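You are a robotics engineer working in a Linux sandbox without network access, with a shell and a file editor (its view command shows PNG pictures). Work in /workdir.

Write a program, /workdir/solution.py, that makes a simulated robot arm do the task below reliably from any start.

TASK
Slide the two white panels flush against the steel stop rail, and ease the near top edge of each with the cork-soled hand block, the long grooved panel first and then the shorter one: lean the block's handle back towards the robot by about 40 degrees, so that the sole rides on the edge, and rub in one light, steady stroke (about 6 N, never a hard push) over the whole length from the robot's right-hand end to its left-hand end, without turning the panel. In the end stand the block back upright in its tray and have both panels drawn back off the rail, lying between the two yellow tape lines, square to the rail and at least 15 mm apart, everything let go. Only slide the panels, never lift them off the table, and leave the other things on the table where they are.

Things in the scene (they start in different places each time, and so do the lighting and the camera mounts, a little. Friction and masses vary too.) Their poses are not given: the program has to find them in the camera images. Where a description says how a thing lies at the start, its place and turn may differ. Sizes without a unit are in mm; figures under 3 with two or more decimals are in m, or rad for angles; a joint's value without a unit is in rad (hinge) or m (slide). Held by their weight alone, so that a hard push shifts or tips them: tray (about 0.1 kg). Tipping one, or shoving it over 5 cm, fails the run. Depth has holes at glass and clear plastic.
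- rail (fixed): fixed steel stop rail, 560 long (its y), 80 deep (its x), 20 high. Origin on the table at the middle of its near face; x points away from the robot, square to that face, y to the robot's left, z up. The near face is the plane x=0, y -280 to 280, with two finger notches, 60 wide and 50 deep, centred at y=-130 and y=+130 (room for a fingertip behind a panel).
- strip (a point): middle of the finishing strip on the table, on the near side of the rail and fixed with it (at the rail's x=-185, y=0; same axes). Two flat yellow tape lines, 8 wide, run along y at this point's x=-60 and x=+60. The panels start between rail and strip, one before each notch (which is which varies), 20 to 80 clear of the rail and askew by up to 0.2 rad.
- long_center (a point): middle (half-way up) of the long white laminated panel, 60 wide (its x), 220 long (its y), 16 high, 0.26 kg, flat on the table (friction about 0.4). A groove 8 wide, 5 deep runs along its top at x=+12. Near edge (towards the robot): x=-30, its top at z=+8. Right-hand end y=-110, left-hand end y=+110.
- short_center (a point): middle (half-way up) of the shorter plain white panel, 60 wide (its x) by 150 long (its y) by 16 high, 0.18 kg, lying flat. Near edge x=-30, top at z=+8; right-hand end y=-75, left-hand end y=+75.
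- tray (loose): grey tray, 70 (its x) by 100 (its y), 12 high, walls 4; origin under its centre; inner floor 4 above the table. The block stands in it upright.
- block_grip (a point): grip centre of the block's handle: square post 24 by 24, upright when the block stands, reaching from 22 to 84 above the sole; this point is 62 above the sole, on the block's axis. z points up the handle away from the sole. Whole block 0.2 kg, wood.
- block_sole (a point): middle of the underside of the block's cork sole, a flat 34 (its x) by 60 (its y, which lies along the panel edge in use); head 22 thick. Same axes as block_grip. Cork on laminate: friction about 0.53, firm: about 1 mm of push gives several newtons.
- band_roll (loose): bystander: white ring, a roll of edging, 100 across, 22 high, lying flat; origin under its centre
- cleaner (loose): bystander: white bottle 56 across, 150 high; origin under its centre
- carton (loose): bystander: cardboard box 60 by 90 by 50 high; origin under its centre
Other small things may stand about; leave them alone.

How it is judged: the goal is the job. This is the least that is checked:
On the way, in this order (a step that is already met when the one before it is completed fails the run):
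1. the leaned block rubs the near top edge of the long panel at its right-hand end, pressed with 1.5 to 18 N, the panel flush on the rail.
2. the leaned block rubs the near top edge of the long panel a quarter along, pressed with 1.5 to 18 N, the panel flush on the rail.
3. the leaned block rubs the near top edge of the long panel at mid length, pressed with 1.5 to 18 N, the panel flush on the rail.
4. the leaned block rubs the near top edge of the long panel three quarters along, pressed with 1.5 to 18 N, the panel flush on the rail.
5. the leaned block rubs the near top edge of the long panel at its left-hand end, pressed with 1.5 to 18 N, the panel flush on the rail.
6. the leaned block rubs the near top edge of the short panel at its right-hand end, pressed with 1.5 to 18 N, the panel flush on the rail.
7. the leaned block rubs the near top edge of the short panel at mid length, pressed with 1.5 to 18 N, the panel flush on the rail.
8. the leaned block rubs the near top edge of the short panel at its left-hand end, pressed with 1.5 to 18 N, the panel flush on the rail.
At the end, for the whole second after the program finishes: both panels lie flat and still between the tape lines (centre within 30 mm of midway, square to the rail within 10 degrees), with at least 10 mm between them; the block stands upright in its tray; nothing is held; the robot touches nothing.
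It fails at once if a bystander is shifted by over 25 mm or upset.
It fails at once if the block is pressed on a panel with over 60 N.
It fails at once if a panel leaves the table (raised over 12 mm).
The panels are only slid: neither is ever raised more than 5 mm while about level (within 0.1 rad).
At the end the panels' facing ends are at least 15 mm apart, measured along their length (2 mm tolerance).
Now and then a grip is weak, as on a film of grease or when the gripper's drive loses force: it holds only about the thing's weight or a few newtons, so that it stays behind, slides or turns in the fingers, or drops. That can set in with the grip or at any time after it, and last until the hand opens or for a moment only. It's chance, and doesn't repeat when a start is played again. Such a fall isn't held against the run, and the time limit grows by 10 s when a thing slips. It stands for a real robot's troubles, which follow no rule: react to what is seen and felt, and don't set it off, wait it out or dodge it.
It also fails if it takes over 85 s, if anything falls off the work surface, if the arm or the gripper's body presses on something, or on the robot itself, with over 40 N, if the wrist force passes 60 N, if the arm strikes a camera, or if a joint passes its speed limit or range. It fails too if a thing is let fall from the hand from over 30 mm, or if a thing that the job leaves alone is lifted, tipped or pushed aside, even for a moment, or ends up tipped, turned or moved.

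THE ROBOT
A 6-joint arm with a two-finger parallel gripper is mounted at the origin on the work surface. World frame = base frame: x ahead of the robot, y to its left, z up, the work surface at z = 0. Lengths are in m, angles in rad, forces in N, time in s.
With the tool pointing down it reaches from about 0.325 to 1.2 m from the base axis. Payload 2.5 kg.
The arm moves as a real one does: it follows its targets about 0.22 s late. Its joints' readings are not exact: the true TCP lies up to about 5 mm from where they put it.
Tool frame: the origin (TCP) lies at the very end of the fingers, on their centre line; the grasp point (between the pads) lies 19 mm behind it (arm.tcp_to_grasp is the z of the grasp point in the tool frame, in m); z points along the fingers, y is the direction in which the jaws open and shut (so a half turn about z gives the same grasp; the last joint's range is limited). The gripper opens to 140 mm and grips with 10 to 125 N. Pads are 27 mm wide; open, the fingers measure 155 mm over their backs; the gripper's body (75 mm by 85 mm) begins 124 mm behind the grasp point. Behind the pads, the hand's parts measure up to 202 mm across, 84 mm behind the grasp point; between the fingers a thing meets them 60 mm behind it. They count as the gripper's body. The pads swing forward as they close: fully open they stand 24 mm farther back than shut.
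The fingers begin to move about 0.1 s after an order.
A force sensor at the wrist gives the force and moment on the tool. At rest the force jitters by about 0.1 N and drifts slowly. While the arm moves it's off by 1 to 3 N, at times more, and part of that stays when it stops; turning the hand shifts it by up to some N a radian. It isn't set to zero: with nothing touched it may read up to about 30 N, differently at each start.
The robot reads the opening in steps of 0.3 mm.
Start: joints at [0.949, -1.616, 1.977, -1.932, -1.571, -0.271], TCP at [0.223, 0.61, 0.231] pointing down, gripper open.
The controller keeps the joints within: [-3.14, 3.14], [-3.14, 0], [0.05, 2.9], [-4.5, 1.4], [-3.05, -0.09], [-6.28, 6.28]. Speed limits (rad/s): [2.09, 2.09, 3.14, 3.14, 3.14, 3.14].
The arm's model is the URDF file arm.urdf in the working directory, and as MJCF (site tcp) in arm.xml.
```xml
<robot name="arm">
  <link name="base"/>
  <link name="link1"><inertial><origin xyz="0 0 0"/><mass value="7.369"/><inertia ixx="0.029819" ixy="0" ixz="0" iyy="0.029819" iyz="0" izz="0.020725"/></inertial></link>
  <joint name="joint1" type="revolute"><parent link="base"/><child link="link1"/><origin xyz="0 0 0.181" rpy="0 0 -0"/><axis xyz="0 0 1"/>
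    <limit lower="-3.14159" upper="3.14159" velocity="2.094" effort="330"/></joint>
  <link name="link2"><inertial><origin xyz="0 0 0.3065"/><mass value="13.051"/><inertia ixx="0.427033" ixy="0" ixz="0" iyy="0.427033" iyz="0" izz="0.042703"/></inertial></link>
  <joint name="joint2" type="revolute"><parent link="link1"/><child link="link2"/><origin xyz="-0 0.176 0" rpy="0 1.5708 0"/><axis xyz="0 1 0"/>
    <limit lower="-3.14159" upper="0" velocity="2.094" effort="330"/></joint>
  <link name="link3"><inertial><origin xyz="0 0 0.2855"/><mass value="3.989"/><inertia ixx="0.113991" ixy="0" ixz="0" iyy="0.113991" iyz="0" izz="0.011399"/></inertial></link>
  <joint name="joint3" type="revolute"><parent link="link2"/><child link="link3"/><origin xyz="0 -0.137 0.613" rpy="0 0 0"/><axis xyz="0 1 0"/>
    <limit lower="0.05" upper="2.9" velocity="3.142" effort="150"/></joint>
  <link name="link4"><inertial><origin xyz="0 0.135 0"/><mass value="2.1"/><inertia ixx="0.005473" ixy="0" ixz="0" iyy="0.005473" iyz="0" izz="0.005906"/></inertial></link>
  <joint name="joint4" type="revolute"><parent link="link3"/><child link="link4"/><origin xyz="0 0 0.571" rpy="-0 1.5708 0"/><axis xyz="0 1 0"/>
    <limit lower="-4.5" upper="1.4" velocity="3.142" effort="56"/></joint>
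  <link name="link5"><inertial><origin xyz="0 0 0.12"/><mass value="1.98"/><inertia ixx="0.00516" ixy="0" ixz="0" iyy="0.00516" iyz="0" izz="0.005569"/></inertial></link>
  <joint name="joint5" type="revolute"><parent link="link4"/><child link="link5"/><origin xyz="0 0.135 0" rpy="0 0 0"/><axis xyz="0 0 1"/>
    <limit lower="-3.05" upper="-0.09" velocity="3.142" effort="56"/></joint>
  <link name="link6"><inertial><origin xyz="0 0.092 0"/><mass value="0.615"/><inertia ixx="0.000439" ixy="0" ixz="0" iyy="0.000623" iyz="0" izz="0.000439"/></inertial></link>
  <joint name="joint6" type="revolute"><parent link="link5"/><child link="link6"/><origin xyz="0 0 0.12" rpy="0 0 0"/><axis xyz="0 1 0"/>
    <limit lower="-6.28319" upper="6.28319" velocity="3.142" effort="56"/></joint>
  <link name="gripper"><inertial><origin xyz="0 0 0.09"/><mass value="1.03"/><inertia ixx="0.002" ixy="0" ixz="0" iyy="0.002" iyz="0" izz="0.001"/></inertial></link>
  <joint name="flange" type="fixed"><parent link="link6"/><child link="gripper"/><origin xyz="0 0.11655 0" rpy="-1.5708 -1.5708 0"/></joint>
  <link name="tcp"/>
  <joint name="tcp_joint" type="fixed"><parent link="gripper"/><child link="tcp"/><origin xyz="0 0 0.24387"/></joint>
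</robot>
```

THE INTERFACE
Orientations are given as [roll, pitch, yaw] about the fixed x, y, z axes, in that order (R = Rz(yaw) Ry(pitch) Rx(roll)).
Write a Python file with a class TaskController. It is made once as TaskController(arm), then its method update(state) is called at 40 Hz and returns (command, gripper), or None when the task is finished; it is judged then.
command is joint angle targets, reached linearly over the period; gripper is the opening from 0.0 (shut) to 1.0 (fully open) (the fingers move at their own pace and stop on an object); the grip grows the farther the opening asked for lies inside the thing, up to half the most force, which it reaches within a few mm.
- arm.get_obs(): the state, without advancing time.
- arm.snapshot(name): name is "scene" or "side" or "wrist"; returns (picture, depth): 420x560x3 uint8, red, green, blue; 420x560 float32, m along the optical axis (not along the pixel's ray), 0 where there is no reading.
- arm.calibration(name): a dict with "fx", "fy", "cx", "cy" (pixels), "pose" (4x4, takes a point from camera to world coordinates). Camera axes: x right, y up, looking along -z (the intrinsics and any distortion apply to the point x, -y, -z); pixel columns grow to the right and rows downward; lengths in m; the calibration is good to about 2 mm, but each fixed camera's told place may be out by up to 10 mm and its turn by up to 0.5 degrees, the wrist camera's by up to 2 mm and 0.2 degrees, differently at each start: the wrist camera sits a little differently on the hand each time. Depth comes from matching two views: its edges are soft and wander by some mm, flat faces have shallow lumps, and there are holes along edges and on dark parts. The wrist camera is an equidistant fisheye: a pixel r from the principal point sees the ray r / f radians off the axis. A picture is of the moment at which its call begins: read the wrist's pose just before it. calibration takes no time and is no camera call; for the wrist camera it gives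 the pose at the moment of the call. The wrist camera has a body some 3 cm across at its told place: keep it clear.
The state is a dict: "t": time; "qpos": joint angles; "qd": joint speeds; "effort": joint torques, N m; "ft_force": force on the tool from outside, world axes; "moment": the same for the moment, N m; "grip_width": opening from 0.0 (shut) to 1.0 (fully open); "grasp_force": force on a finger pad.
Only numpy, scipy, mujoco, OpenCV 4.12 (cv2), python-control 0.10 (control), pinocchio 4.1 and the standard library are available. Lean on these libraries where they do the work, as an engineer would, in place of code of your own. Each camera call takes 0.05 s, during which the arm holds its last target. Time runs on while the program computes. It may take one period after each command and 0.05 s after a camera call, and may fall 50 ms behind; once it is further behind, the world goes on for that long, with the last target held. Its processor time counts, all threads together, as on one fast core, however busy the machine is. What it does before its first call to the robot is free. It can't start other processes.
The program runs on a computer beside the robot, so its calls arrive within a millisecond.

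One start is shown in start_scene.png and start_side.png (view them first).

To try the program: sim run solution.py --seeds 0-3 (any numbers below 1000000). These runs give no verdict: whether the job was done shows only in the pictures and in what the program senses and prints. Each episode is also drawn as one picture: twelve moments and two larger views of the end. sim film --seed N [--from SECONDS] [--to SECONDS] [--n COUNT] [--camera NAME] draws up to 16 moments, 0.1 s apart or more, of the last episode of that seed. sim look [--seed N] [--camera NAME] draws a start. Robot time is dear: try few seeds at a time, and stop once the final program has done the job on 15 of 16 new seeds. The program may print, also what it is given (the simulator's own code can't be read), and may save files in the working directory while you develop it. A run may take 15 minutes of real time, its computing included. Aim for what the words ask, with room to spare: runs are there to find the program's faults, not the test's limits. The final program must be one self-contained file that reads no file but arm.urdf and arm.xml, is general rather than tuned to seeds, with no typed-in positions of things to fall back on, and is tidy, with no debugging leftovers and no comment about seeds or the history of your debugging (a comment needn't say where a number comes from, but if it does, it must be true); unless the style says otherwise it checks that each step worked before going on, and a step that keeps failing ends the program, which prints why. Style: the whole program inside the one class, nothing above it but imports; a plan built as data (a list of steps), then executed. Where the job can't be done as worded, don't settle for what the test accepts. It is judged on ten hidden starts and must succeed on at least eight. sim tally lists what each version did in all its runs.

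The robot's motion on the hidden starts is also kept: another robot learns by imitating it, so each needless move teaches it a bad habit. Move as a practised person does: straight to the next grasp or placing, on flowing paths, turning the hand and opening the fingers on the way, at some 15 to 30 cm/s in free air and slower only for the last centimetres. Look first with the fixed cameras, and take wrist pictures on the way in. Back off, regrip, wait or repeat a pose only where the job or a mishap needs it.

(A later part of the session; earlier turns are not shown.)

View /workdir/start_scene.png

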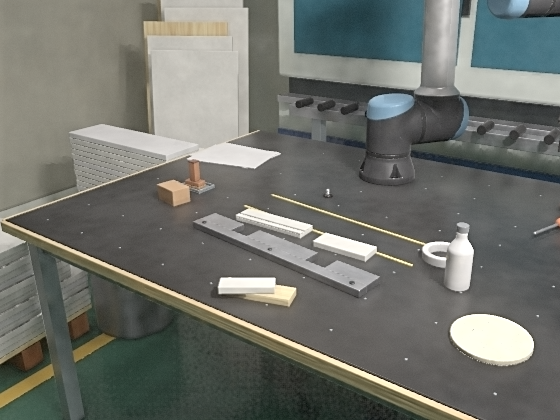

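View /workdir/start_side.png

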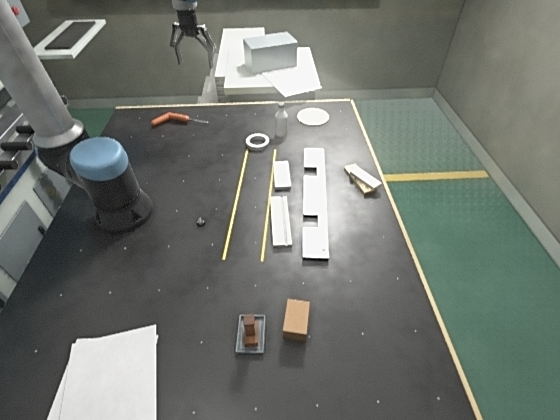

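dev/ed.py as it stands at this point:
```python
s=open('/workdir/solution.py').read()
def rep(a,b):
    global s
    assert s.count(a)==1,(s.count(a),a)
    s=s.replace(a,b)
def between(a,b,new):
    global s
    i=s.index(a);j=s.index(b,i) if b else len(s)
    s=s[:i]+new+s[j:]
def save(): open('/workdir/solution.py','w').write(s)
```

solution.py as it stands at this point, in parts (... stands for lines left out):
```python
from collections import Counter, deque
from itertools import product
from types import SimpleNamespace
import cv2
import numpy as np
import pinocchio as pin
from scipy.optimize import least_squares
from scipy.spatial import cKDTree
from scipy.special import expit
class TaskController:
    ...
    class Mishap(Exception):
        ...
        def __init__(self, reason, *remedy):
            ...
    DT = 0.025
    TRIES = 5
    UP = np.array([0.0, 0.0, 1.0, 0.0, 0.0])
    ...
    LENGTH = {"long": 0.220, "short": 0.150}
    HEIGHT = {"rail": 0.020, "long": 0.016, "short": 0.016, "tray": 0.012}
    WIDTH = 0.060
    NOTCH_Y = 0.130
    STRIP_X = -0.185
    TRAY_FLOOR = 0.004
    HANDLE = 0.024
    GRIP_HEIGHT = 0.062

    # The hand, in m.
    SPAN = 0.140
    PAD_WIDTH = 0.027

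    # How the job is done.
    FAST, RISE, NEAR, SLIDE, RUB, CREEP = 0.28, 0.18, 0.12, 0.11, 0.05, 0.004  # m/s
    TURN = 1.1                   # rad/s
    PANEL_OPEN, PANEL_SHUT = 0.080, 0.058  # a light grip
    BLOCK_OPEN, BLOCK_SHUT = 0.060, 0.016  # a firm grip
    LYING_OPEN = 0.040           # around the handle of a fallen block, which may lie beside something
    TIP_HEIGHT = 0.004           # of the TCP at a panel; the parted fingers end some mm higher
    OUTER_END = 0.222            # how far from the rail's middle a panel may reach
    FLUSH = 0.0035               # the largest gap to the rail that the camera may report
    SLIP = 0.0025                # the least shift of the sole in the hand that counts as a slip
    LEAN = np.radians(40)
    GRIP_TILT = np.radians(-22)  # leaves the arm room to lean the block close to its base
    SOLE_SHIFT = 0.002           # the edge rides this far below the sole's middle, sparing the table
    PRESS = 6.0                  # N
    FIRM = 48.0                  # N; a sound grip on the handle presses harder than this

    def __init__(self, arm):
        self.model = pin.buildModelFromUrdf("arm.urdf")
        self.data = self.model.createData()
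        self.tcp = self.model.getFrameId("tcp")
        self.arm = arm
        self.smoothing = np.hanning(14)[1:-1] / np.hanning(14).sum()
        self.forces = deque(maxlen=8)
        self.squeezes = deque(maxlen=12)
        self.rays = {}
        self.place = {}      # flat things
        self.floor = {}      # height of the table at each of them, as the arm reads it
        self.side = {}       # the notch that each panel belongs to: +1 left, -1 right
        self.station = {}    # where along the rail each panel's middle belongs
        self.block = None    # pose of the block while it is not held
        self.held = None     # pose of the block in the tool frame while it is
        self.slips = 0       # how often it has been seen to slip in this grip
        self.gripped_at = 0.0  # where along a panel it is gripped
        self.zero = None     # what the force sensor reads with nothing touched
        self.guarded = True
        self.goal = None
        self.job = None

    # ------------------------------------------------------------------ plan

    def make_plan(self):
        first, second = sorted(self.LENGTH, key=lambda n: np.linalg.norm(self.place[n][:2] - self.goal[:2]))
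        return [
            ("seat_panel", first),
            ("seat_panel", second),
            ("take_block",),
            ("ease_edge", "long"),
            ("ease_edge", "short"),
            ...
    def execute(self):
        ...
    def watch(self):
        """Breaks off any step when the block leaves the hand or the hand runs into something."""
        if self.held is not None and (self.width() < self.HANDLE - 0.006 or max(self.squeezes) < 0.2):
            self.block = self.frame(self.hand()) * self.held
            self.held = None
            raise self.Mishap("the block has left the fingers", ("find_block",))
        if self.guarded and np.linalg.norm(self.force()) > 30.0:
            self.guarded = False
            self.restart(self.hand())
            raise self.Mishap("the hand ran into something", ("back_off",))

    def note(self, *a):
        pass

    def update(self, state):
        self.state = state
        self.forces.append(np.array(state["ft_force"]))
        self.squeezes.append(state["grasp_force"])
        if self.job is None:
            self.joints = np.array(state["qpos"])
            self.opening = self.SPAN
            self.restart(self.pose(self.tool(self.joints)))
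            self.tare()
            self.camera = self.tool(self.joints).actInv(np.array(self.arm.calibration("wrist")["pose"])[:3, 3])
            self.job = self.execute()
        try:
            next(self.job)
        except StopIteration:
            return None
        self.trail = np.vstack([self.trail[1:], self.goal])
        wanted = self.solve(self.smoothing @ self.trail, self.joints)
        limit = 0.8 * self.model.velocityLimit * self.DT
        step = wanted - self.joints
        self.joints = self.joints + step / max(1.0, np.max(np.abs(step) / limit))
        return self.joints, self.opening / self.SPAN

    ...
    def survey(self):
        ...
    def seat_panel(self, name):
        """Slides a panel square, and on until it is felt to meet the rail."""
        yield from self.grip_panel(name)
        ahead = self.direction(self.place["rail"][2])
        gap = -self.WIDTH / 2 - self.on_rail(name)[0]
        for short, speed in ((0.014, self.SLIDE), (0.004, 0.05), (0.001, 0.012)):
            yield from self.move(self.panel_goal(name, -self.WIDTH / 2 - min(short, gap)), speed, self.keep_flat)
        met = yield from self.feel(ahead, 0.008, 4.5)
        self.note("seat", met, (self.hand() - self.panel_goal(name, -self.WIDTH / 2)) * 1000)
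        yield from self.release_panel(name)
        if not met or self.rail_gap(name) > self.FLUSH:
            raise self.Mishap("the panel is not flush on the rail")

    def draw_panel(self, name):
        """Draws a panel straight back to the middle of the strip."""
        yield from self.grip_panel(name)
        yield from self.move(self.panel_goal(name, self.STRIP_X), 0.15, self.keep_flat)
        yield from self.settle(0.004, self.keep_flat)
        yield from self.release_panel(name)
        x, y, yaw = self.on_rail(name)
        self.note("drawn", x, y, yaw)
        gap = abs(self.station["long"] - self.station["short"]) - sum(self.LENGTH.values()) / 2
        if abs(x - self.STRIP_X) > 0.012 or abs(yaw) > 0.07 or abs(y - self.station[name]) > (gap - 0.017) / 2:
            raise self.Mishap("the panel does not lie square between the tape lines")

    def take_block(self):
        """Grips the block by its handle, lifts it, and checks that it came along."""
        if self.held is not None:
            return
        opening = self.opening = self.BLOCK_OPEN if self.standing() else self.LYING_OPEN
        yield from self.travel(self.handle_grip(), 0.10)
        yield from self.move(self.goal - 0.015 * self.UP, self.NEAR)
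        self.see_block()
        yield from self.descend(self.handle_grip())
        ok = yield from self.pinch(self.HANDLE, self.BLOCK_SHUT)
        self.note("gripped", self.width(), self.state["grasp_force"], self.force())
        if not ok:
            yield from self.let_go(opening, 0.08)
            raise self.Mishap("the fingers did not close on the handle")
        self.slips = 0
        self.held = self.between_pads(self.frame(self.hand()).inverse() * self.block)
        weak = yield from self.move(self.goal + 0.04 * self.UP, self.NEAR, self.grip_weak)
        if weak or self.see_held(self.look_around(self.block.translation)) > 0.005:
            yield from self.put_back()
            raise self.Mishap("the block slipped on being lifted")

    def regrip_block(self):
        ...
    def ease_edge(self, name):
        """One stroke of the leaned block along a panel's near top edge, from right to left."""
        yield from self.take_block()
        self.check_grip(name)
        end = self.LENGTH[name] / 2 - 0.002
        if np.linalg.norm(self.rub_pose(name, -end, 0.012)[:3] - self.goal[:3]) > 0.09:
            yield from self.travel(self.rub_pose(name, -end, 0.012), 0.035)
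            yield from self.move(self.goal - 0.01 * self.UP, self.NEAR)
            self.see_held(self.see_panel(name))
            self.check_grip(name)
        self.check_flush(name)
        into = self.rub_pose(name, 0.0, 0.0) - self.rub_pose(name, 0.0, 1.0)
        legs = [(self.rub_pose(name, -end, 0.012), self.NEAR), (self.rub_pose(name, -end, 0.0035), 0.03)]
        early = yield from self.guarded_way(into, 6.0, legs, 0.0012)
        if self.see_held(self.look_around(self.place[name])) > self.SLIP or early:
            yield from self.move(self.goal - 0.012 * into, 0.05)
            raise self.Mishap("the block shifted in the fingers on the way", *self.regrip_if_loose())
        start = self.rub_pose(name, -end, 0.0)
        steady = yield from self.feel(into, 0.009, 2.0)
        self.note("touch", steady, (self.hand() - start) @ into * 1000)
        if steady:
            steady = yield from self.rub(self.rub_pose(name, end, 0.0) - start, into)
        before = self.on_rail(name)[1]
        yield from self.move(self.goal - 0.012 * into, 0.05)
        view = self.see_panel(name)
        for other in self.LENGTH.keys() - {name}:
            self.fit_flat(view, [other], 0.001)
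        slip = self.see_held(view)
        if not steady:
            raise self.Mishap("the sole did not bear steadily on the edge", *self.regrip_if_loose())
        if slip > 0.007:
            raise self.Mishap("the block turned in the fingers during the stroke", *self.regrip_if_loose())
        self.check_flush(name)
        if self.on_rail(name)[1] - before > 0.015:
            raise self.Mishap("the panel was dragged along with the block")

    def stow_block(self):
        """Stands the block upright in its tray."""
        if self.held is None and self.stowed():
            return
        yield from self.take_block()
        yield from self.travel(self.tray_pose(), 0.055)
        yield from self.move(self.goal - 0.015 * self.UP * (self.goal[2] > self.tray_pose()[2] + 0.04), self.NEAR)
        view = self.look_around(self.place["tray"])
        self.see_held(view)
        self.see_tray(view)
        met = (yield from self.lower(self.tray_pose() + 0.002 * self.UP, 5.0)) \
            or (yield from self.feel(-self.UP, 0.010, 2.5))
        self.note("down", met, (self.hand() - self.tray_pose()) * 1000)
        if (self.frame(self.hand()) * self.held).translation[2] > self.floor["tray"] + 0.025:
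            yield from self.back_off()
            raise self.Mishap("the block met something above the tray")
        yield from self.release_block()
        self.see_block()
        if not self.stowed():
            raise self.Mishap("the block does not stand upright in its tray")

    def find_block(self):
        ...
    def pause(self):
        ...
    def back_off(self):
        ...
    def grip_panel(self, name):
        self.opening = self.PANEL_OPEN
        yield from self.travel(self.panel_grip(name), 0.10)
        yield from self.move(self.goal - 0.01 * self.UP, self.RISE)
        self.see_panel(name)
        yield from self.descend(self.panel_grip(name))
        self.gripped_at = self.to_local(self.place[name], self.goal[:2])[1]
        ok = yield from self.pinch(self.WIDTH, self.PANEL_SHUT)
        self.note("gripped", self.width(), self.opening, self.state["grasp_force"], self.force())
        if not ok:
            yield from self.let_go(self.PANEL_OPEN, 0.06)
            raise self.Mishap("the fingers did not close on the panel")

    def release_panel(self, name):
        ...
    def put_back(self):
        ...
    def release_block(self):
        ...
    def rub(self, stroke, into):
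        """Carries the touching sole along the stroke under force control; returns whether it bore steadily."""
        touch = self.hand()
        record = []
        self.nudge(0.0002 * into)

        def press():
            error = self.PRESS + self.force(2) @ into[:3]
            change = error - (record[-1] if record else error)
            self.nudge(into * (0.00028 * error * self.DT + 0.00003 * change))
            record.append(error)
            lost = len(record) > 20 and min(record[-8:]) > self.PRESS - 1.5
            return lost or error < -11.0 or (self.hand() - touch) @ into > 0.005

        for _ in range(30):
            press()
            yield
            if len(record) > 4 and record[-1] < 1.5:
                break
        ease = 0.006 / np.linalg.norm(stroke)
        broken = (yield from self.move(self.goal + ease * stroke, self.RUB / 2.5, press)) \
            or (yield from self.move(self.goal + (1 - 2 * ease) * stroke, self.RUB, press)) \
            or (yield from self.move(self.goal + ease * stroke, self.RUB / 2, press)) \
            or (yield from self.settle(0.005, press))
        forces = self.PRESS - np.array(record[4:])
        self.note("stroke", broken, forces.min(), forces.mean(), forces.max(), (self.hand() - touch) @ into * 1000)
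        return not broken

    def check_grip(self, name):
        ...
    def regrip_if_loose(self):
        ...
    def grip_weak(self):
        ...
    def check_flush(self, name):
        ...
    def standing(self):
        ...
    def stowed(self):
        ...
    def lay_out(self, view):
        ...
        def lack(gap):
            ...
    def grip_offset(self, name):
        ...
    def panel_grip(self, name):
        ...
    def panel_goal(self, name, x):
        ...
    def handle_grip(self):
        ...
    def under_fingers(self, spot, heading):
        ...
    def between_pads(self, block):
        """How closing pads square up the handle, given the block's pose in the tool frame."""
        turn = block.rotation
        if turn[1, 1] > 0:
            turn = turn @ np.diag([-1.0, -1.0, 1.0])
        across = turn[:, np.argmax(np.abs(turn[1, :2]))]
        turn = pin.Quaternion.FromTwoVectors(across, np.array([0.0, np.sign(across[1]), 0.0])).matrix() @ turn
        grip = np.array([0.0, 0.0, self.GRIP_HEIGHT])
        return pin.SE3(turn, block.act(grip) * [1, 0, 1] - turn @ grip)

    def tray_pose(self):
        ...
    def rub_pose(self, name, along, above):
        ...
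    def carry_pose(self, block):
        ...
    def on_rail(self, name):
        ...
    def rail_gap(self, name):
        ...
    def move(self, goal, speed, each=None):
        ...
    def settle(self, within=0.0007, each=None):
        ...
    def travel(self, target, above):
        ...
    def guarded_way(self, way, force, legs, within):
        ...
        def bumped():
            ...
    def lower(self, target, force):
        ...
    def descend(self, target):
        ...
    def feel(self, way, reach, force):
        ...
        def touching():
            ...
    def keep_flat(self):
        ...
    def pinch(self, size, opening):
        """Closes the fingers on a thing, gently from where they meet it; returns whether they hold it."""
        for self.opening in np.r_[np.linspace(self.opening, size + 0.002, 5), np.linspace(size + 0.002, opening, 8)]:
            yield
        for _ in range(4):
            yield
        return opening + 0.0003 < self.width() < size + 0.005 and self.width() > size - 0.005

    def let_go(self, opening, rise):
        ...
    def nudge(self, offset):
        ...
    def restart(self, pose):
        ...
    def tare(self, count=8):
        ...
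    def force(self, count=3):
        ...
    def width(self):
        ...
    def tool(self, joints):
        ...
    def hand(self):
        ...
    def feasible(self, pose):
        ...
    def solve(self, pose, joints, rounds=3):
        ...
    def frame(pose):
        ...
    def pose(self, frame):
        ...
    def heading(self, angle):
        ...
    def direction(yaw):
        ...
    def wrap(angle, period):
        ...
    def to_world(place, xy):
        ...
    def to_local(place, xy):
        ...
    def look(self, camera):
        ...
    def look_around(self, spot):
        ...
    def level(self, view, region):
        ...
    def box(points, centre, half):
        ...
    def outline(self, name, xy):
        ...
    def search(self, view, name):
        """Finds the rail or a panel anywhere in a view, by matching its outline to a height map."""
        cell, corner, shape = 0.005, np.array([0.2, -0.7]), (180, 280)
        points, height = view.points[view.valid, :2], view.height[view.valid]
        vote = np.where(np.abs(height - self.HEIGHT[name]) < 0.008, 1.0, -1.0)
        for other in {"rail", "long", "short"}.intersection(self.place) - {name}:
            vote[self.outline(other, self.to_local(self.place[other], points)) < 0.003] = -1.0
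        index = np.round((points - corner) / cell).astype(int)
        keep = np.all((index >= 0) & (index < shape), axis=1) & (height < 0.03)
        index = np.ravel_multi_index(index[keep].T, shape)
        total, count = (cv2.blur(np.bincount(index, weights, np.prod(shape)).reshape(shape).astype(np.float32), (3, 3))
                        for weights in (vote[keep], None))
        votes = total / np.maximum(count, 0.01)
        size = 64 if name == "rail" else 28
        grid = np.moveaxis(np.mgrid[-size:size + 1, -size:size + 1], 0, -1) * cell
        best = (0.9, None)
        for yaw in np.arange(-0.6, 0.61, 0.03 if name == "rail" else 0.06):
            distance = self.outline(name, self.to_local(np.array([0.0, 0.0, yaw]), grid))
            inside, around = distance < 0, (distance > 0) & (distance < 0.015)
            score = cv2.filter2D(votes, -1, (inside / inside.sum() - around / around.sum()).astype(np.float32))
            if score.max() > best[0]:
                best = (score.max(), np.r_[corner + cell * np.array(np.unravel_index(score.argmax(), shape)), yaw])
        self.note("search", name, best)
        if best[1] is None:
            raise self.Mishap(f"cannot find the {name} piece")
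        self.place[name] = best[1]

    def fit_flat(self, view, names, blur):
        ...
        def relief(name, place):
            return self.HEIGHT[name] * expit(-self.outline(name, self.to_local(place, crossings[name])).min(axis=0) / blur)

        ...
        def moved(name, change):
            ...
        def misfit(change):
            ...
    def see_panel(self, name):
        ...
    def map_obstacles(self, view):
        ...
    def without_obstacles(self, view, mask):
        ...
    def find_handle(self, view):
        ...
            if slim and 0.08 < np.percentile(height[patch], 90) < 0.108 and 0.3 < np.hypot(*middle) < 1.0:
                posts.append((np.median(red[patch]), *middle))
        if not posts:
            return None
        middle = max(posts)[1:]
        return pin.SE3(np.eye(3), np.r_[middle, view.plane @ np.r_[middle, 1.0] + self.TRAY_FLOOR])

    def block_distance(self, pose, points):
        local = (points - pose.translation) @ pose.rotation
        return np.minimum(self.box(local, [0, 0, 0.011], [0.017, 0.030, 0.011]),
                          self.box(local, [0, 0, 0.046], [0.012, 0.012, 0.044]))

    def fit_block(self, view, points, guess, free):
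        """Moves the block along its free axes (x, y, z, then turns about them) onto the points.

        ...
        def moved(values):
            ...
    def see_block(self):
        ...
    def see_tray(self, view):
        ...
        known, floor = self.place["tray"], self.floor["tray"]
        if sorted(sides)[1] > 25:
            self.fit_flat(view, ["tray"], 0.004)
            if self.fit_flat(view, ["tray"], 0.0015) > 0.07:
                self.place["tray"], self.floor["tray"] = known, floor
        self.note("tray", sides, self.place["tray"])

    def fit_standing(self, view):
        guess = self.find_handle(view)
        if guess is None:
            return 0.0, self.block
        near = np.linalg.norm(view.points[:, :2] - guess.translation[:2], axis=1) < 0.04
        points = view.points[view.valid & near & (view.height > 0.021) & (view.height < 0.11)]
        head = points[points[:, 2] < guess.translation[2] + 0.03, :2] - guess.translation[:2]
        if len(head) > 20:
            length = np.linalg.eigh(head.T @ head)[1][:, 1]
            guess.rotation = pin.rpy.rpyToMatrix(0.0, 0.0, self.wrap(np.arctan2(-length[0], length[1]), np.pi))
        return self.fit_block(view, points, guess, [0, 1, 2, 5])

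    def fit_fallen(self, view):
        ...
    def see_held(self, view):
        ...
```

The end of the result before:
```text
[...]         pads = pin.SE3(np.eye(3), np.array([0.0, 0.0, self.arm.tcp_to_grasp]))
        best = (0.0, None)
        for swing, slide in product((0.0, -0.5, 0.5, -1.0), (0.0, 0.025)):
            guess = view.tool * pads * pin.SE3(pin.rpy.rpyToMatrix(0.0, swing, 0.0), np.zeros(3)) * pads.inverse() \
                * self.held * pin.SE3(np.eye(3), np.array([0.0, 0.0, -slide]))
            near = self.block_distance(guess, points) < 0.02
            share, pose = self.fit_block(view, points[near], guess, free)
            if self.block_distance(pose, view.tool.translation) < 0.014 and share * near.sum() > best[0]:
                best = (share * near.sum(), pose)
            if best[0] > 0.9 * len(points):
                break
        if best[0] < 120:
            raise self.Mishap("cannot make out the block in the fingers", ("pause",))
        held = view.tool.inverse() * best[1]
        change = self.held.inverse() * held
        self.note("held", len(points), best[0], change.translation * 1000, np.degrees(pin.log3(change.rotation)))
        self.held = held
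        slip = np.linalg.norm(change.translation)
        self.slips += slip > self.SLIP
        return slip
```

```bash
cd /workdir/dev; python3 - <<'E'
from ed import *
import ed,re
rep("if self.see_held(self.look_around(self.place[name])) > self.SLIP or early:","if self.see_held(self.see_panel(name)) > self.SLIP or early:")
rep('''        start = self.rub_pose(name, -end, 0.0)
        steady''','''        self.check_flush(name)
        start = self.rub_pose(name, -end, 0.0)
        steady''')
rep('''            self.check_grip(name)
        self.check_flush(name)
''','''            self.check_grip(name)
            self.check_flush(name)
''')
between("        for self.opening in","        for _ in range(4):",'''        for step in np.r_[np.linspace(self.opening, size + 0.002, 5), np.linspace(size + 0.002, opening, 8)]:
            self.opening = step
            yield
''')
rep("return opening + 0.0003 < self.width() < size + 0.005 and self.width() > size - 0.005","return max(opening + 0.0003, size - 0.005) < self.width() < size + 0.005")
between("    FAST, RISE","    def __init__(self, arm)",'''    FAST, RISE, NEAR = 0.28, 0.18, 0.12    # m/s in free air
    SLIDE, RUB, CREEP = 0.13, 0.05, 0.004  # m/s at work
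    TURN = 1.1                             # rad/s
    PANEL_OPEN, PANEL_SHUT = 0.080, 0.058  # a light grip
    BLOCK_OPEN, BLOCK_SHUT = 0.060, 0.016  # a firm grip
    LYING_OPEN = 0.040                     # for a fallen block, which may lie close beside something
    TIP_HEIGHT = 0.004                     # of the TCP at a panel; the parted fingers end some mm higher
    OUTER_END = 0.222                      # how far from the rail's middle a panel usually reaches at most
    FLUSH = 0.0035                         # the widest gap to the rail that the camera may report
    SLIP = 0.0025                          # the least shift of the sole in the hand that counts as a slip
    LEAN = np.radians(40)
    GRIP_TILT = np.radians(-22)            # leaves the arm room to lean the block close to its base
    SOLE_SHIFT = 0.002                     # the edge rides this far below the sole's middle, sparing the table
    PRESS = 6.0                            # N
    FIRM = 48.0                            # N; a sound grip on the handle presses harder than this

''')
rep("self.STRIP_X), 0.15, self.keep_flat)","self.STRIP_X), self.SLIDE, self.keep_flat)")
between("        self.arm = arm\n","    # ------------------------------------------------------------------ plan",'''        self.arm = arm
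        self.job = None

        self.state = None
        self.forces = deque(maxlen=8)
        self.squeezes = deque(maxlen=12)
        self.zero = None        # what the force sensor reads with nothing touched
        self.guarded = True     # whether a large force breaks off the step

        self.goal = None        # the hand pose that leads the way
        self.trail = None       # its last values, whose weighted mean is sent to the arm
        self.smoothing = np.hanning(14)[1:-1] / np.hanning(14).sum()
        self.joints = None
        self.opening = self.SPAN

        self.rays = {}
        self.camera = None      # where the wrist camera sits in the tool frame
        self.obstacles = None
        self.place = {}         # of the flat things
        self.floor = {}         # height of the table at each thing, as the arm reads it
        self.side = {}          # the notch that each panel belongs to: +1 left, -1 right
        self.station = {}       # where along the rail each panel's middle belongs
        self.gripped_at = 0.0   # where along its length the present panel is gripped
        self.block = None       # pose of the block while it is not held
        self.held = None        # pose of the block in the tool frame while it is
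        self.slips = 0          # how often it has been seen to slip in the present grip

''')
rep("            self.opening = self.SPAN\n            self.restart","            self.restart")
rep('''            return self.HEIGHT[name] * expit(-self.outline(name, self.to_local(place, crossings[name])).min(axis=0) / blur)
''','''            outside = self.outline(name, self.to_local(place, crossings[name])).min(axis=0)
            return self.HEIGHT[name] * expit(-outside / blur)
''')
rep('''    def block_distance(self, pose, points):
''','''    def block_distance(self, pose, points):
        """Signed distance from the block: its head, and its handle with the cap that the cameras show on top."""
''')
rep('''    def fit_standing(self, view):
''','''    def fit_standing(self, view):
        """Fits an upright block under the top of its handle."""
''')
rep('f"cannot find the {name} piece"','f"cannot find the {name}" + (" panel" if name in self.LENGTH else "")')
between("        forces = self.PRESS","        return not broken",'''        forces = self.PRESS - np.array(record[pressed:] or record)
        print(f"Stroke of {1000 * np.linalg.norm((self.hand() - touch)[:3]):.0f} mm at {forces.mean():.1f} N "
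              f"({forces.min():.1f} to {forces.max():.1f} N).")
''')
rep("        ease = 0.006 /","        pressed = len(record)\n        ease = 0.006 /")
rep('''            raise self.Mishap("the panel does not lie square between the tape lines")
''','''            raise self.Mishap("the panel does not lie square between the tape lines")
        print(f"The {name} panel lies {1000 * (x - self.STRIP_X):+.0f} mm from the strip's middle line, "
              f"{1000 * y:+.0f} mm along it, turned {np.degrees(yaw):+.1f} degrees.")
''')
rep('''        met = (yield from self.lower(self.tray_pose() + 0.002 * self.UP, 5.0)) \\
            or (yield from self.feel(-self.UP, 0.010, 2.5))
''','''        if not (yield from self.lower(self.tray_pose() + 0.002 * self.UP, 5.0)):
            yield from self.feel(-self.UP, 0.010, 2.5)
''')
rep('''        yield from self.move(self.goal - 0.015 * self.UP * (self.goal[2] > self.tray_pose()[2] + 0.04), self.NEAR)
''','''        if self.goal[2] > self.tray_pose()[2] + 0.04:
            yield from self.move(self.goal - 0.015 * self.UP, self.NEAR)
''')
rep('''        ok = yield from self.pinch(self.HANDLE, self.BLOCK_SHUT)
        self.note("gripped", self.width(), self.state["grasp_force"], self.force())
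        if not ok:''','''        if not (yield from self.pinch(self.HANDLE, self.BLOCK_SHUT)):''')
rep('''        ok = yield from self.pinch(self.WIDTH, self.PANEL_SHUT)
        self.note("gripped", self.width(), self.opening, self.state["grasp_force"], self.force())
        if not ok:''','''        if not (yield from self.pinch(self.WIDTH, self.PANEL_SHUT)):''')
rep('''    def note(self, *a):
        pass

''','')
ed.s=re.sub(r'(?m)^ *self\.note\(.*\n','',ed.s)
rep('''        return pin.SE3(turn, block.act(grip) * [1, 0, 1] - turn @ grip)''','''        return pin.SE3(turn, block.act(grip) * [1, 0, 1] - turn @ grip)''')
ed.save()
E
cd ..; awk 'length>120{print FILENAME": "FNR}' solution.py; sed -n 295,700p solution.py
```

```text
        height = max(self.goal[2] + 0.03, 0.15)
        yield from self.move(self.goal + (height - self.goal[2]) * self.UP, self.RISE)
        self.opening = self.BLOCK_OPEN
        spot = self.block.translation[:2] - 0.06 * self.direction(self.goal[3])[:2]
        yield from self.move(np.r_[spot, height + 0.02, self.goal[3], 0.0], self.RISE)
        yield from self.settle(0.003)
        self.see_block()

    def pause(self):
        """Lets the arm come to rest."""
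        for _ in range(6):
            yield
        yield from self.settle(0.002)

    def back_off(self):
        """Withdraws upwards after a bump, leaving any panel where it lies."""
        if self.held is None:
            yield from self.let_go(max(self.opening, self.width() + 0.008), 0.05)
        else:
            yield from self.move(self.goal + 0.04 * self.UP, self.NEAR)
        self.guarded = True

    # -------------------------------------------------------- parts of steps

    def grip_panel(self, name):
        self.opening = self.PANEL_OPEN
        yield from self.travel(self.panel_grip(name), 0.10)
        yield from self.move(self.goal - 0.01 * self.UP, self.RISE)
        self.see_panel(name)
        yield from self.descend(self.panel_grip(name))
        self.gripped_at = self.to_local(self.place[name], self.goal[:2])[1]
        if not (yield from self.pinch(self.WIDTH, self.PANEL_SHUT)):
            yield from self.let_go(self.PANEL_OPEN, 0.06)
            raise self.Mishap("the fingers did not close on the panel")

    def release_panel(self, name):
        """Lets go, and looks at the panel while the hand rises."""
        hand = self.hand()
        self.place[name] = np.r_[(hand - self.gripped_at * self.direction(hand[3]))[:2], hand[3] - np.pi / 2]
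        yield from self.let_go(self.PANEL_OPEN, 0.06)
        self.see_panel(name)

    def put_back(self):
        """Stops a lift, and sets the block straight down where it was."""
        self.restart(self.hand())
        yield from self.pause()
        self.see_held(self.look_around(self.block.translation))
        height = (self.frame(self.goal) * self.held).translation[2] - self.block.translation[2]
        if height > 0.004:
            yield from self.lower(self.goal - (height - 0.002) * self.UP, 5.0)
        yield from self.release_block()

    def release_block(self):
        self.block = self.frame(self.hand()) * self.held
        self.held = None
        yield from self.let_go(self.BLOCK_OPEN, max(0.02, self.block.translation[2] + 0.125 - self.goal[2]))

    def rub(self, stroke, into):
        """Carries the touching sole along the stroke under force control; returns whether it bore steadily."""
        touch = self.hand()
        record = []
        self.nudge(0.0002 * into)

        def press():
            error = self.PRESS + self.force(2) @ into[:3]
            change = error - (record[-1] if record else error)
            self.nudge(into * (0.00028 * error * self.DT + 0.00003 * change))
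            record.append(error)
            lost = len(record) > 20 and min(record[-8:]) > self.PRESS - 1.5
            return lost or error < -11.0 or (self.hand() - touch) @ into > 0.005

        for _ in range(30):
            press()
            yield
            if len(record) > 4 and record[-1] < 1.5:
                break
        pressed = len(record)
        ease = 0.006 / np.linalg.norm(stroke)
        broken = (yield from self.move(self.goal + ease * stroke, self.RUB / 2.5, press)) \
            or (yield from self.move(self.goal + (1 - 2 * ease) * stroke, self.RUB, press)) \
            or (yield from self.move(self.goal + ease * stroke, self.RUB / 2, press)) \
            or (yield from self.settle(0.005, press))
        forces = self.PRESS - np.array(record[pressed:] or record)
        print(f"Stroke of {1000 * np.linalg.norm((self.hand() - touch)[:3]):.0f} mm at {forces.mean():.1f} N "
              f"({forces.min():.1f} to {forces.max():.1f} N).")
        return not broken

    def check_grip(self, name):
        """The block must sit so that the hand can lean it along the whole edge."""
        pads = self.held.actInv(np.array([0.0, 0.0, self.arm.tcp_to_grasp / 2]))
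        pose = self.rub_pose(name, 0.0, 0.012)
        if self.held.rotation[1, 1] > -0.9 or not 0.035 < pads[2] < 0.075 or not -0.45 < pose[4] < 0.47:
            raise self.Mishap("the block sits badly in the fingers", ("regrip_block",))

    def regrip_if_loose(self):
        """One slip may have been a passing one; a grip that slips again, or feels weak, is taken afresh."""
        return [("regrip_block",)] if self.slips > 1 or self.grip_weak() else []

    def grip_weak(self):
        return max(list(self.squeezes)[-3:]) < self.FIRM

    def check_flush(self, name):
        if self.rail_gap(name) > self.FLUSH:
            raise self.Mishap("the panel has come off the rail", ("stow_block",), ("seat_panel", name))

    def standing(self):
        return self.block.rotation[2, 2] > 0.8

    def stowed(self):
        x, y = self.to_local(self.place["tray"], self.block.translation[:2])
        z = self.block.translation[2] - self.floor["tray"] - self.TRAY_FLOOR
        return self.block.rotation[2, 2] > 0.997 and abs(x) < 0.016 and abs(y) < 0.018 and abs(z) < 0.005

    # ------------------------------------------------------ poses for the job

    def lay_out(self, view):
        """Chooses where along the rail each panel goes, keeping panels, block and hand clear of other things."""
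        x, y = self.to_local(self.place["rail"], view.points[:, :2]).T
        clutter = view.solid & (view.height > 0.007) & (view.height < 0.2) & (x > self.STRIP_X - 0.045) & (x < 0.0)
        for name, place in self.place.items():
            clutter &= self.outline(name, self.to_local(place, view.points[:, :2])) > 0.02
        margin = np.select([view.height > 0.07, x > -0.11], [0.07, 0.045], 0.022)
        room, end = {}, {}
        for name, length in self.LENGTH.items():
            outward = self.side[name] * y
            limits = np.sort(np.r_[(outward - margin)[clutter & (outward > 0.16)], [0.25] * 3])
            usual = min(self.NOTCH_Y + length / 2, self.OUTER_END)
            room[name] = max(limits[2], usual - 0.03)
            end[name] = min(usual, room[name])

        def lack(gap):
            return max(0.0, gap + sum(self.LENGTH.values()) - sum(end.values()))

        for name in end:
            end[name] = min(end[name] + lack(0.04), room[name])
        self.station = {n: self.side[n] * (end[n] + lack(0.025) / 2 - self.LENGTH[n] / 2) for n in end}

    def grip_offset(self, name):
        """Where along a panel it is gripped, so that the far finger enters the notch."""
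        return self.side[name] * self.NOTCH_Y - self.station[name]

    def panel_grip(self, name):
        spot = [0.0, self.grip_offset(name)]
        if self.rail_gap(name) < 0.015:
            # Opposite the notch, and a little short, so that closing never drives the panel into the rail.
            spot = [-0.0015, self.side[name] * self.NOTCH_Y - self.on_rail(name)[1]]
        return np.r_[self.to_world(self.place[name], spot), self.floor[name] + self.TIP_HEIGHT,
                     self.place[name][2] + np.pi / 2, 0.0]

    def panel_goal(self, name, x):
        """The hand pose that holds the gripped panel square at its station, its middle at x in the rail's frame."""
        rail = self.place["rail"]
        y = self.station[name] + self.gripped_at
        if x > -0.05:
            y = np.clip(y, self.side[name] * self.NOTCH_Y - 0.008, self.side[name] * self.NOTCH_Y + 0.008)
        return np.r_[self.to_world(rail, [x, y]), self.goal[2], rail[2] + np.pi / 2, 0.0]

    def handle_grip(self):
        """The hand pose for gripping the handle, whether the block stands or lies."""
        turn = self.block.rotation
        if self.standing():
            pose = np.r_[self.block.act(np.array([0.0, 0.0, self.GRIP_HEIGHT])),
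                         self.wrap(np.arctan2(turn[1, 0], turn[0, 0]), np.pi), self.GRIP_TILT]
            pose[:3] -= self.arm.tcp_to_grasp * self.frame(pose).rotation[:, 2]
            return pose
        # Leaning the hand towards the handle's end shares out the turn that stands the block up.
        # With little lean the hand ends nearly level, so its camera has to be on the upper side then.
        towards_head = np.arctan2(-turn[1, 2], -turn[0, 2])
        poses = []
        for tilt in np.radians([42, 31, 20, 10]):
            heading = self.wrap(towards_head, np.pi) if tilt > 0.5 else self.heading(towards_head + np.pi)
            spots = [self.block.act(np.array([0.0, 0.0, along])) for along in (0.058, 0.072, 0.046)]
            x, y, z = spot = min(spots, key=lambda spot: self.under_fingers(spot, heading))
            lowest = self.floor["block"] + self.under_fingers(spot, heading) + 0.003
            poses.append(np.array([x, y, max(z - 0.004, lowest + self.PAD_WIDTH / 2 * np.sin(tilt)),
                                   heading, tilt * np.cos(heading - towards_head)]))
        return next(filter(self.feasible, poses), poses[-1])

    def under_fingers(self, spot, heading):
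        """The height of any flat thing that the fingertips would land on beside a lying handle."""
        tips = list(product((-0.014, 0.0, 0.014), np.array([-1.45, -1.0, 1.0, 1.45]) * self.LYING_OPEN / 2))
        tips = self.to_world(np.r_[spot[:2], heading], tips)
        return max((self.HEIGHT[name] for name, place in self.place.items()
                    if self.outline(name, self.to_local(place, tips)).min() < 0.003), default=0.0)

    def between_pads(self, block):
        """How closing pads square up the handle, given the block's pose in the tool frame."""
        turn = block.rotation
        if turn[1, 1] > 0:
            turn = turn @ np.diag([-1.0, -1.0, 1.0])
        across = turn[:, np.argmax(np.abs(turn[1, :2]))]
        turn = pin.Quaternion.FromTwoVectors(across, np.array([0.0, np.sign(across[1]), 0.0])).matrix() @ turn
        grip = np.array([0.0, 0.0, self.GRIP_HEIGHT])
        return pin.SE3(turn, block.act(grip) * [1, 0, 1] - turn @ grip)

    def tray_pose(self):
        """The hand pose that stands the held block in the middle of the tray, with the least turning."""
        x, y, yaw = self.place["tray"]
        sole = np.array([x, y, self.floor["tray"] + self.TRAY_FLOOR])
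        poses = [self.carry_pose(pin.SE3(pin.rpy.rpyToMatrix(0.0, 0.0, yaw + half), sole)) for half in (0.0, np.pi)]
        poses.sort(key=lambda pose: abs(pose[3] - self.goal[3]))
        return next(filter(self.feasible, poses), poses[0])

    def rub_pose(self, name, along, above):
        """The hand pose that holds the leaned sole over a point of the panel's near top edge."""
        rail = self.place["rail"]
        edge = self.to_world(rail, [-self.WIDTH, self.on_rail(name)[1] + along])
        turn = pin.rpy.rpyToMatrix(0.0, -self.LEAN, rail[2])
        sole = np.r_[edge, self.floor[name] + self.HEIGHT[name]] + turn @ [self.SOLE_SHIFT, 0.0, above]
        return self.carry_pose(pin.SE3(turn, sole))

    def carry_pose(self, block):
        """The hand pose that brings the held block to the given pose."""
        pose = self.pose(block * self.held.inverse())
        pose[:3] = block.translation - self.frame(pose).rotation @ self.held.translation
        return pose

    def on_rail(self, name):
        rail, place = self.place["rail"], self.place[name]
        return np.r_[self.to_local(rail, place[:2]), place[2] - rail[2]]

    def rail_gap(self, name):
        """The gap between panel and rail at its wider end."""
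        x, _, yaw = self.on_rail(name)
        return -x - self.WIDTH / 2 + abs(np.sin(yaw)) * self.LENGTH[name] / 2

    # ---------------------------------------------------------------- motion

    def move(self, goal, speed, each=None):
        """Leads the hand along a straight line; the smoothing in update rounds off the corners.

        each is called every period and ends the move by returning True.
        """
        way = goal - self.goal
        duration = max(np.linalg.norm(way[:3]) / speed, np.abs(way[3:]).max() / self.TURN)
        count = int(np.ceil(duration / self.DT))
        for _ in range(count):
            if each and each():
                return True
            self.goal = self.goal + way / count
            yield
        return False

    def settle(self, within=0.0007, each=None):
        """Lets the arm catch up with its goal."""
        for _ in range(40):
            if each and each():
                return True
            if np.linalg.norm((self.hand() - self.goal) * [1, 1, 1, 0.1, 0.1]) < within:
                break
            yield
        return False

    def travel(self, target, above):
        """Goes to a point above the target, passing over whatever stands on the way."""
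        if np.linalg.norm(target[:2] - self.goal[:2]) < 0.02 and self.held is not None \
                and np.abs(target - self.goal)[3:].max() < 0.4:
            return
        share = np.linspace(0.0, 0.95, 20)
        path = self.goal + share[:, None] * (target - self.goal)
        things = self.obstacles
        if self.held is None:
            things = np.vstack([things, np.r_[self.block.translation[:2], 0.085]])
        reach = np.linalg.norm(things[:, None, :2] - path[:, :2], axis=2)
        clear = np.max(things[:, 2:] + 0.025 - 2 * np.maximum(reach - 0.08, 0), axis=0, initial=0.04)
        if self.held is not None:
            corners = np.array(list(product((-0.017, 0.017), (-0.03, 0.03), (0.0, 0.022))))
            corners = corners @ self.held.rotation.T + self.held.translation
            clear -= [min(0.0, (corners @ self.frame(pose).rotation[2]).min()) for pose in path]
        hover = target + max(above, clear.max() - target[2]) * self.UP
        rise = np.max((clear - share * hover[2]) / (1 - share)) - self.goal[2]
        if rise > 0:
            yield from self.move(self.goal + rise * self.UP, self.RISE)
        if abs(hover[4]) > 0.6 and abs(hover[3] - self.goal[3]) > 1.0:
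            # Swinging round a steeply tilted hand would fold the arm up.
            yield from self.move(np.r_[hover[:4], 0.3 * np.sign(hover[4])], self.FAST)
        way = hover - self.goal
        yield from self.move(hover - way * 0.04 / max(0.04, np.linalg.norm(way[:3])), self.FAST)
        yield from self.move(hover, self.RISE)

    def guarded_way(self, way, force, legs, within):
        """Runs legs (goal, speed) that close in on something; returns whether the hand was stopped short.

        A grip on the block that changes on the way ends the step: the sole is no longer where it was seen.
        """
        self.tare()
        firm = self.state["grasp_force"] > self.FIRM

        def bumped():
            if self.held is not None and firm != (self.state["grasp_force"] > self.FIRM):
                self.restart(self.hand() - 0.004 * way)
                raise self.Mishap("the grip changed on the way down", ("pause",))
            return -self.force() @ way[:3] > force

        hit = False
        for goal, speed in legs:
            hit = hit or (yield from self.move(goal, speed, bumped))
        hit = hit or (yield from self.settle(within, bumped))
        if hit:
            self.restart(self.hand() - 0.001 * way)
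        else:
            self.tare(4)
        return hit

    def lower(self, target, force):
        """Comes down on the target, slowing for the last centimetres; returns whether it was stopped short."""
        drop = max(self.goal[2] - target[2], 0.0)
        pace = 1.0 if self.held is None else 0.7
        legs = [(target + 0.6 * drop * self.UP, 0.15 * pace),
                (target + min(0.018, 0.5 * drop) * self.UP, self.NEAR * pace),
                (target, 0.05 * pace)]
        return (yield from self.guarded_way(-self.UP, force, legs, 0.0012))

    def descend(self, target):
        if (yield from self.lower(target, 8.0)):
            yield from self.back_off()
            raise self.Mishap("the fingers bumped into something on the way down")

    def feel(self, way, reach, force):
        """Creeps along a direction until something pushes back; returns whether it did."""
        def touching():
            return -self.force(2) @ way[:3] > force

        met = (yield from self.move(self.goal + reach * way, self.CREEP, touching)) \
            or (yield from self.settle(each=touching))
        if met:
            self.restart(self.goal + (self.hand() - self.goal) @ way * way)
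        return met

    def keep_flat(self):
        """Follows the table with a gripped panel, neither lifting it nor bearing down."""
        self.nudge(self.UP * np.clip(0.0001 * (self.force(2)[2] - 1.0), -0.0003, 0.003) * self.DT)

    def pinch(self, size, opening):
        """Closes the fingers on a thing, gently from where they meet it; returns whether they hold it."""
        for step in np.r_[np.linspace(self.opening, size + 0.002, 5), np.linspace(size + 0.002, opening, 8)]:
            self.opening = step
            yield
        for _ in range(4):
            yield
        return max(opening + 0.0003, size - 0.005) < self.width() < size + 0.005

    def let_go(self, opening, rise):
        """Opens the fingers and, once they are off the thing, rises."""
        self.opening = opening
        start = self.width()
        for _ in range(40):
            yield
            if self.width() > min(start + 0.003, opening - 0.002):
                break
        yield from self.move(self.goal + rise * self.UP, self.RISE)

    def nudge(self, offset):
        """Shifts the path at once, bypassing the smoothing."""
        self.goal = self.goal + offset
        self.trail += offset

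    def restart(self, pose):
        self.goal = pose.copy()
        self.trail = np.tile(pose, (len(self.smoothing), 1))

    def tare(self, count=8):
        self.zero = np.mean(list(self.forces)[-count:], axis=0)

    def force(self, count=3):
        return np.mean(list(self.forces)[-count:], axis=0) - self.zero

    def width(self):
        return self.state["grip_width"] * self.SPAN

    # ------------------------------------------------------------ kinematics

    def tool(self, joints):
        pin.framesForwardKinematics(self.model, self.data, joints)
        return self.data.oMf[self.tcp].copy()

    def hand(self):
        pose = self.pose(self.tool(np.array(self.state["qpos"])))
        pose[3] = self.goal[3] + self.wrap(pose[3] - self.goal[3], 2 * np.pi)
        return pose

    def feasible(self, pose):
        """Whether the arm can take a pose without folding up, its hand and camera clear of other things."""
        joints = self.solve(pose, self.joints, 25)
        frame = self.frame(pose)
        if joints[2] > 2.8 or np.linalg.norm(self.tool(joints).translation - pose[:3]) > 0.001:
            return False
        for middle, radius in ((self.camera, 0.03), ([0.0, 0.0, -0.15], 0.05), ([0.0, 0.0, -0.22], 0.05)):
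            middle = frame.act(np.array(middle))
            below = np.linalg.norm(self.obstacles[:, :2] - middle[:2], axis=1) < radius + 0.02
            if middle[2] - radius < self.obstacles[below, 2].max(initial=0.02):
                return False
        return True

    def solve(self, pose, joints, rounds=3):
        """Inverse kinematics, by damped Newton steps from the given joint angles."""
        wanted = self.frame(pose)
        for _ in range(rounds):
            now = self.tool(joints)
            error = np.r_[wanted.translation - now.translation, pin.log3(wanted.rotation @ now.rotation.T)]
            jac = pin.computeFrameJacobian(self.model, self.data, joints, self.tcp, pin.LOCAL_WORLD_ALIGNED)
            step = np.linalg.solve(jac.T @ jac + 1e-6 * np.eye(6), jac.T @ error)
            joints = np.clip(joints + step / max(1.0, np.abs(step).max() / 0.3),
                             self.model.lowerPositionLimit + 0.03, self.model.upperPositionLimit - 0.03)
        return joints
```

```bash
cd /workdir/dev; python3 - <<'E'
from ed import *
import ed
rep("((0.014, self.SLIDE), (0.004, 0.05), (0.001, 0.012))","((0.017, self.SLIDE), (0.006, 0.05), (0.002, 0.012))")
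rep("self.feel(ahead, 0.008, 4.5)","self.feel(ahead, 0.009, 4.5)")
rep("end = self.LENGTH[name] / 2 - 0.002","end = self.LENGTH[name] / 2")
rep("self.rub(self.rub_pose(name, end, 0.0) - start, into)","self.rub(self.rub_pose(name, end + 0.002, 0.0) - start, into)")
rep("or (yield from self.settle(0.005, press))","or (yield from self.settle(0.004, press))")
rep("for short, speed in","for distance, speed in");rep("min(short, gap)","min(distance, gap)")
rep('''        def press():
''','''        def press():
            """One period of PI control on the force, in m per N; returns whether the stroke has gone wrong."""
''')
ed.save()
E
cd ..; awk 'length>120{print FNR}' solution.py; grep -n "note" solution.py; sim run solution.py --seeds 100-107
```

```text
seed 100: ran (51.25 s, 0.4 s of it while the program computed)
  peaks (forces smoothed over 0.04 s; joint_speed as a share of its limit): {'wrist_N': 14.43, 'joint_speed': 0.36}
  printed:
    Stroke of 218 mm at 6.2 N (4.5 to 8.4 N).
    Stroke of 148 mm at 6.6 N (4.3 to 8.3 N).
    The short panel lies -0 mm from the strip's middle line, -134 mm along it, turned +1.0 degrees.
    The long panel lies +1 mm from the strip's middle line, +113 mm along it, turned -0.0 degrees.
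    Done after 50.0 s.
seed 101: ran (49.18 s, 0.42 s of it while the program computed)
  peaks (forces smoothed over 0.04 s; joint_speed as a share of its limit): {'wrist_N': 13.62, 'joint_speed': 0.3}
  printed:
    Stroke of 218 mm at 6.2 N (3.9 to 7.8 N).
    Stroke of 148 mm at 5.8 N (4.1 to 7.9 N).
    The long panel lies +1 mm from the strip's middle line, -114 mm along it, turned -0.2 degrees.
    The short panel lies +2 mm from the strip's middle line, +128 mm along it, turned +0.4 degrees.
    Done after 47.9 s.
seed 102: ran (48.96 s, 0.51 s of it while the program computed)
  peaks (forces smoothed over 0.04 s; joint_speed as a share of its limit): {'wrist_N': 11.37, 'joint_speed': 0.33}
  printed:
    Stroke of 218 mm at 6.4 N (4.2 to 7.7 N).
    Stroke of 148 mm at 5.8 N (3.9 to 7.7 N).
    The long panel lies +2 mm from the strip's middle line, -82 mm along it, turned -1.0 degrees.
    The short panel lies +1 mm from the strip's middle line, +143 mm along it, turned -0.3 degrees.
    Done after 47.7 s.
seed 103: ran (50.7 s, 0.45 s of it while the program computed)
  peaks (forces smoothed over 0.04 s; joint_speed as a share of its limit): {'wrist_N': 11.22, 'joint_speed': 0.32}
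  printed:
    Stroke of 218 mm at 6.5 N (4.2 to 8.2 N).
    Stroke of 148 mm at 6.7 N (3.9 to 8.3 N).
    The short panel lies -0 mm from the strip's middle line, -107 mm along it, turned +0.1 degrees.
    The long panel lies +2 mm from the strip's middle line, +121 mm along it, turned +0.0 degrees.
    Done after 49.4 s.
seed 104: ran (51.26 s, 0.38 s of it while the program computed)
  peaks (forces smoothed over 0.04 s; joint_speed as a share of its limit): {'wrist_N': 14.51, 'joint_speed': 0.33}
  printed:
    Stroke of 218 mm at 6.0 N (4.0 to 7.6 N).
    Stroke of 148 mm at 6.4 N (3.9 to 8.1 N).
    The short panel lies +1 mm from the strip's middle line, -135 mm along it, turned +1.0 degrees.
    The long panel lies +1 mm from the strip's middle line, +112 mm along it, turned +0.1 degrees.
    Done after 50.0 s.
seed 105: ran (50.3 s, 0.4 s of it while the program computed)
  peaks (forces smoothed over 0.04 s; joint_speed as a share of its limit): {'wrist_N': 14.14, 'joint_speed': 0.28}
  printed:
    Stroke of 218 mm at 6.1 N (3.9 to 8.2 N).
    Stroke of 148 mm at 5.5 N (3.9 to 7.1 N).
    The long panel lies +2 mm from the strip's middle line, -116 mm along it, turned +0.6 degrees.
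    The short panel lies +2 mm from the strip's middle line, +112 mm along it, turned +0.0 degrees.
    Done after 49.0 s.
seed 106: ran (53.69 s, 0.47 s of it while the program computed)
  peaks (forces smoothed over 0.04 s; joint_speed as a share of its limit): {'wrist_N': 9.98, 'joint_speed': 0.29}
  printed:
    Stroke of 218 mm at 6.0 N (4.5 to 7.9 N).
    Stroke of 148 mm at 6.4 N (4.1 to 7.9 N).
    The short panel lies -0 mm from the strip's middle line, -133 mm along it, turned +0.7 degrees.
    The long panel lies -0 mm from the strip's middle line, +113 mm along it, turned +0.1 degrees.
    Done after 52.4 s.
seed 107: ran (50.47 s, 0.42 s of it while the program computed)
  peaks (forces smoothed over 0.04 s; joint_speed as a share of its limit): {'wrist_N': 15.15, 'joint_speed': 0.29}
  printed:
    Stroke of 218 mm at 6.4 N (4.0 to 8.0 N).
    Stroke of 148 mm at 5.9 N (3.9 to 8.0 N).
    The long panel lies +1 mm from the strip's middle line, -112 mm along it, turned -0.5 degrees.
    The short panel lies +2 mm from the strip's middle line, +129 mm along it, turned +0.4 degrees.
    Done after 49.2 s.
seed 100 drawn, picture: /workdir/pics/film_57_100.png
seed 101 drawn, picture: /workdir/pics/film_57_101.png
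seed 102 drawn, picture: /workdir/pics/film_57_102.png
seed 103 drawn, picture: /workdir/pics/film_57_103.png
seed 104 drawn, picture: /workdir/pics/film_57_104.png
seed 105 drawn, picture: /workdir/pics/film_57_105.png
seed 106 drawn, picture: /workdir/pics/film_57_106.png
seed 107 drawn, picture: /workdir/pics/film_57_107.png
8 run
```

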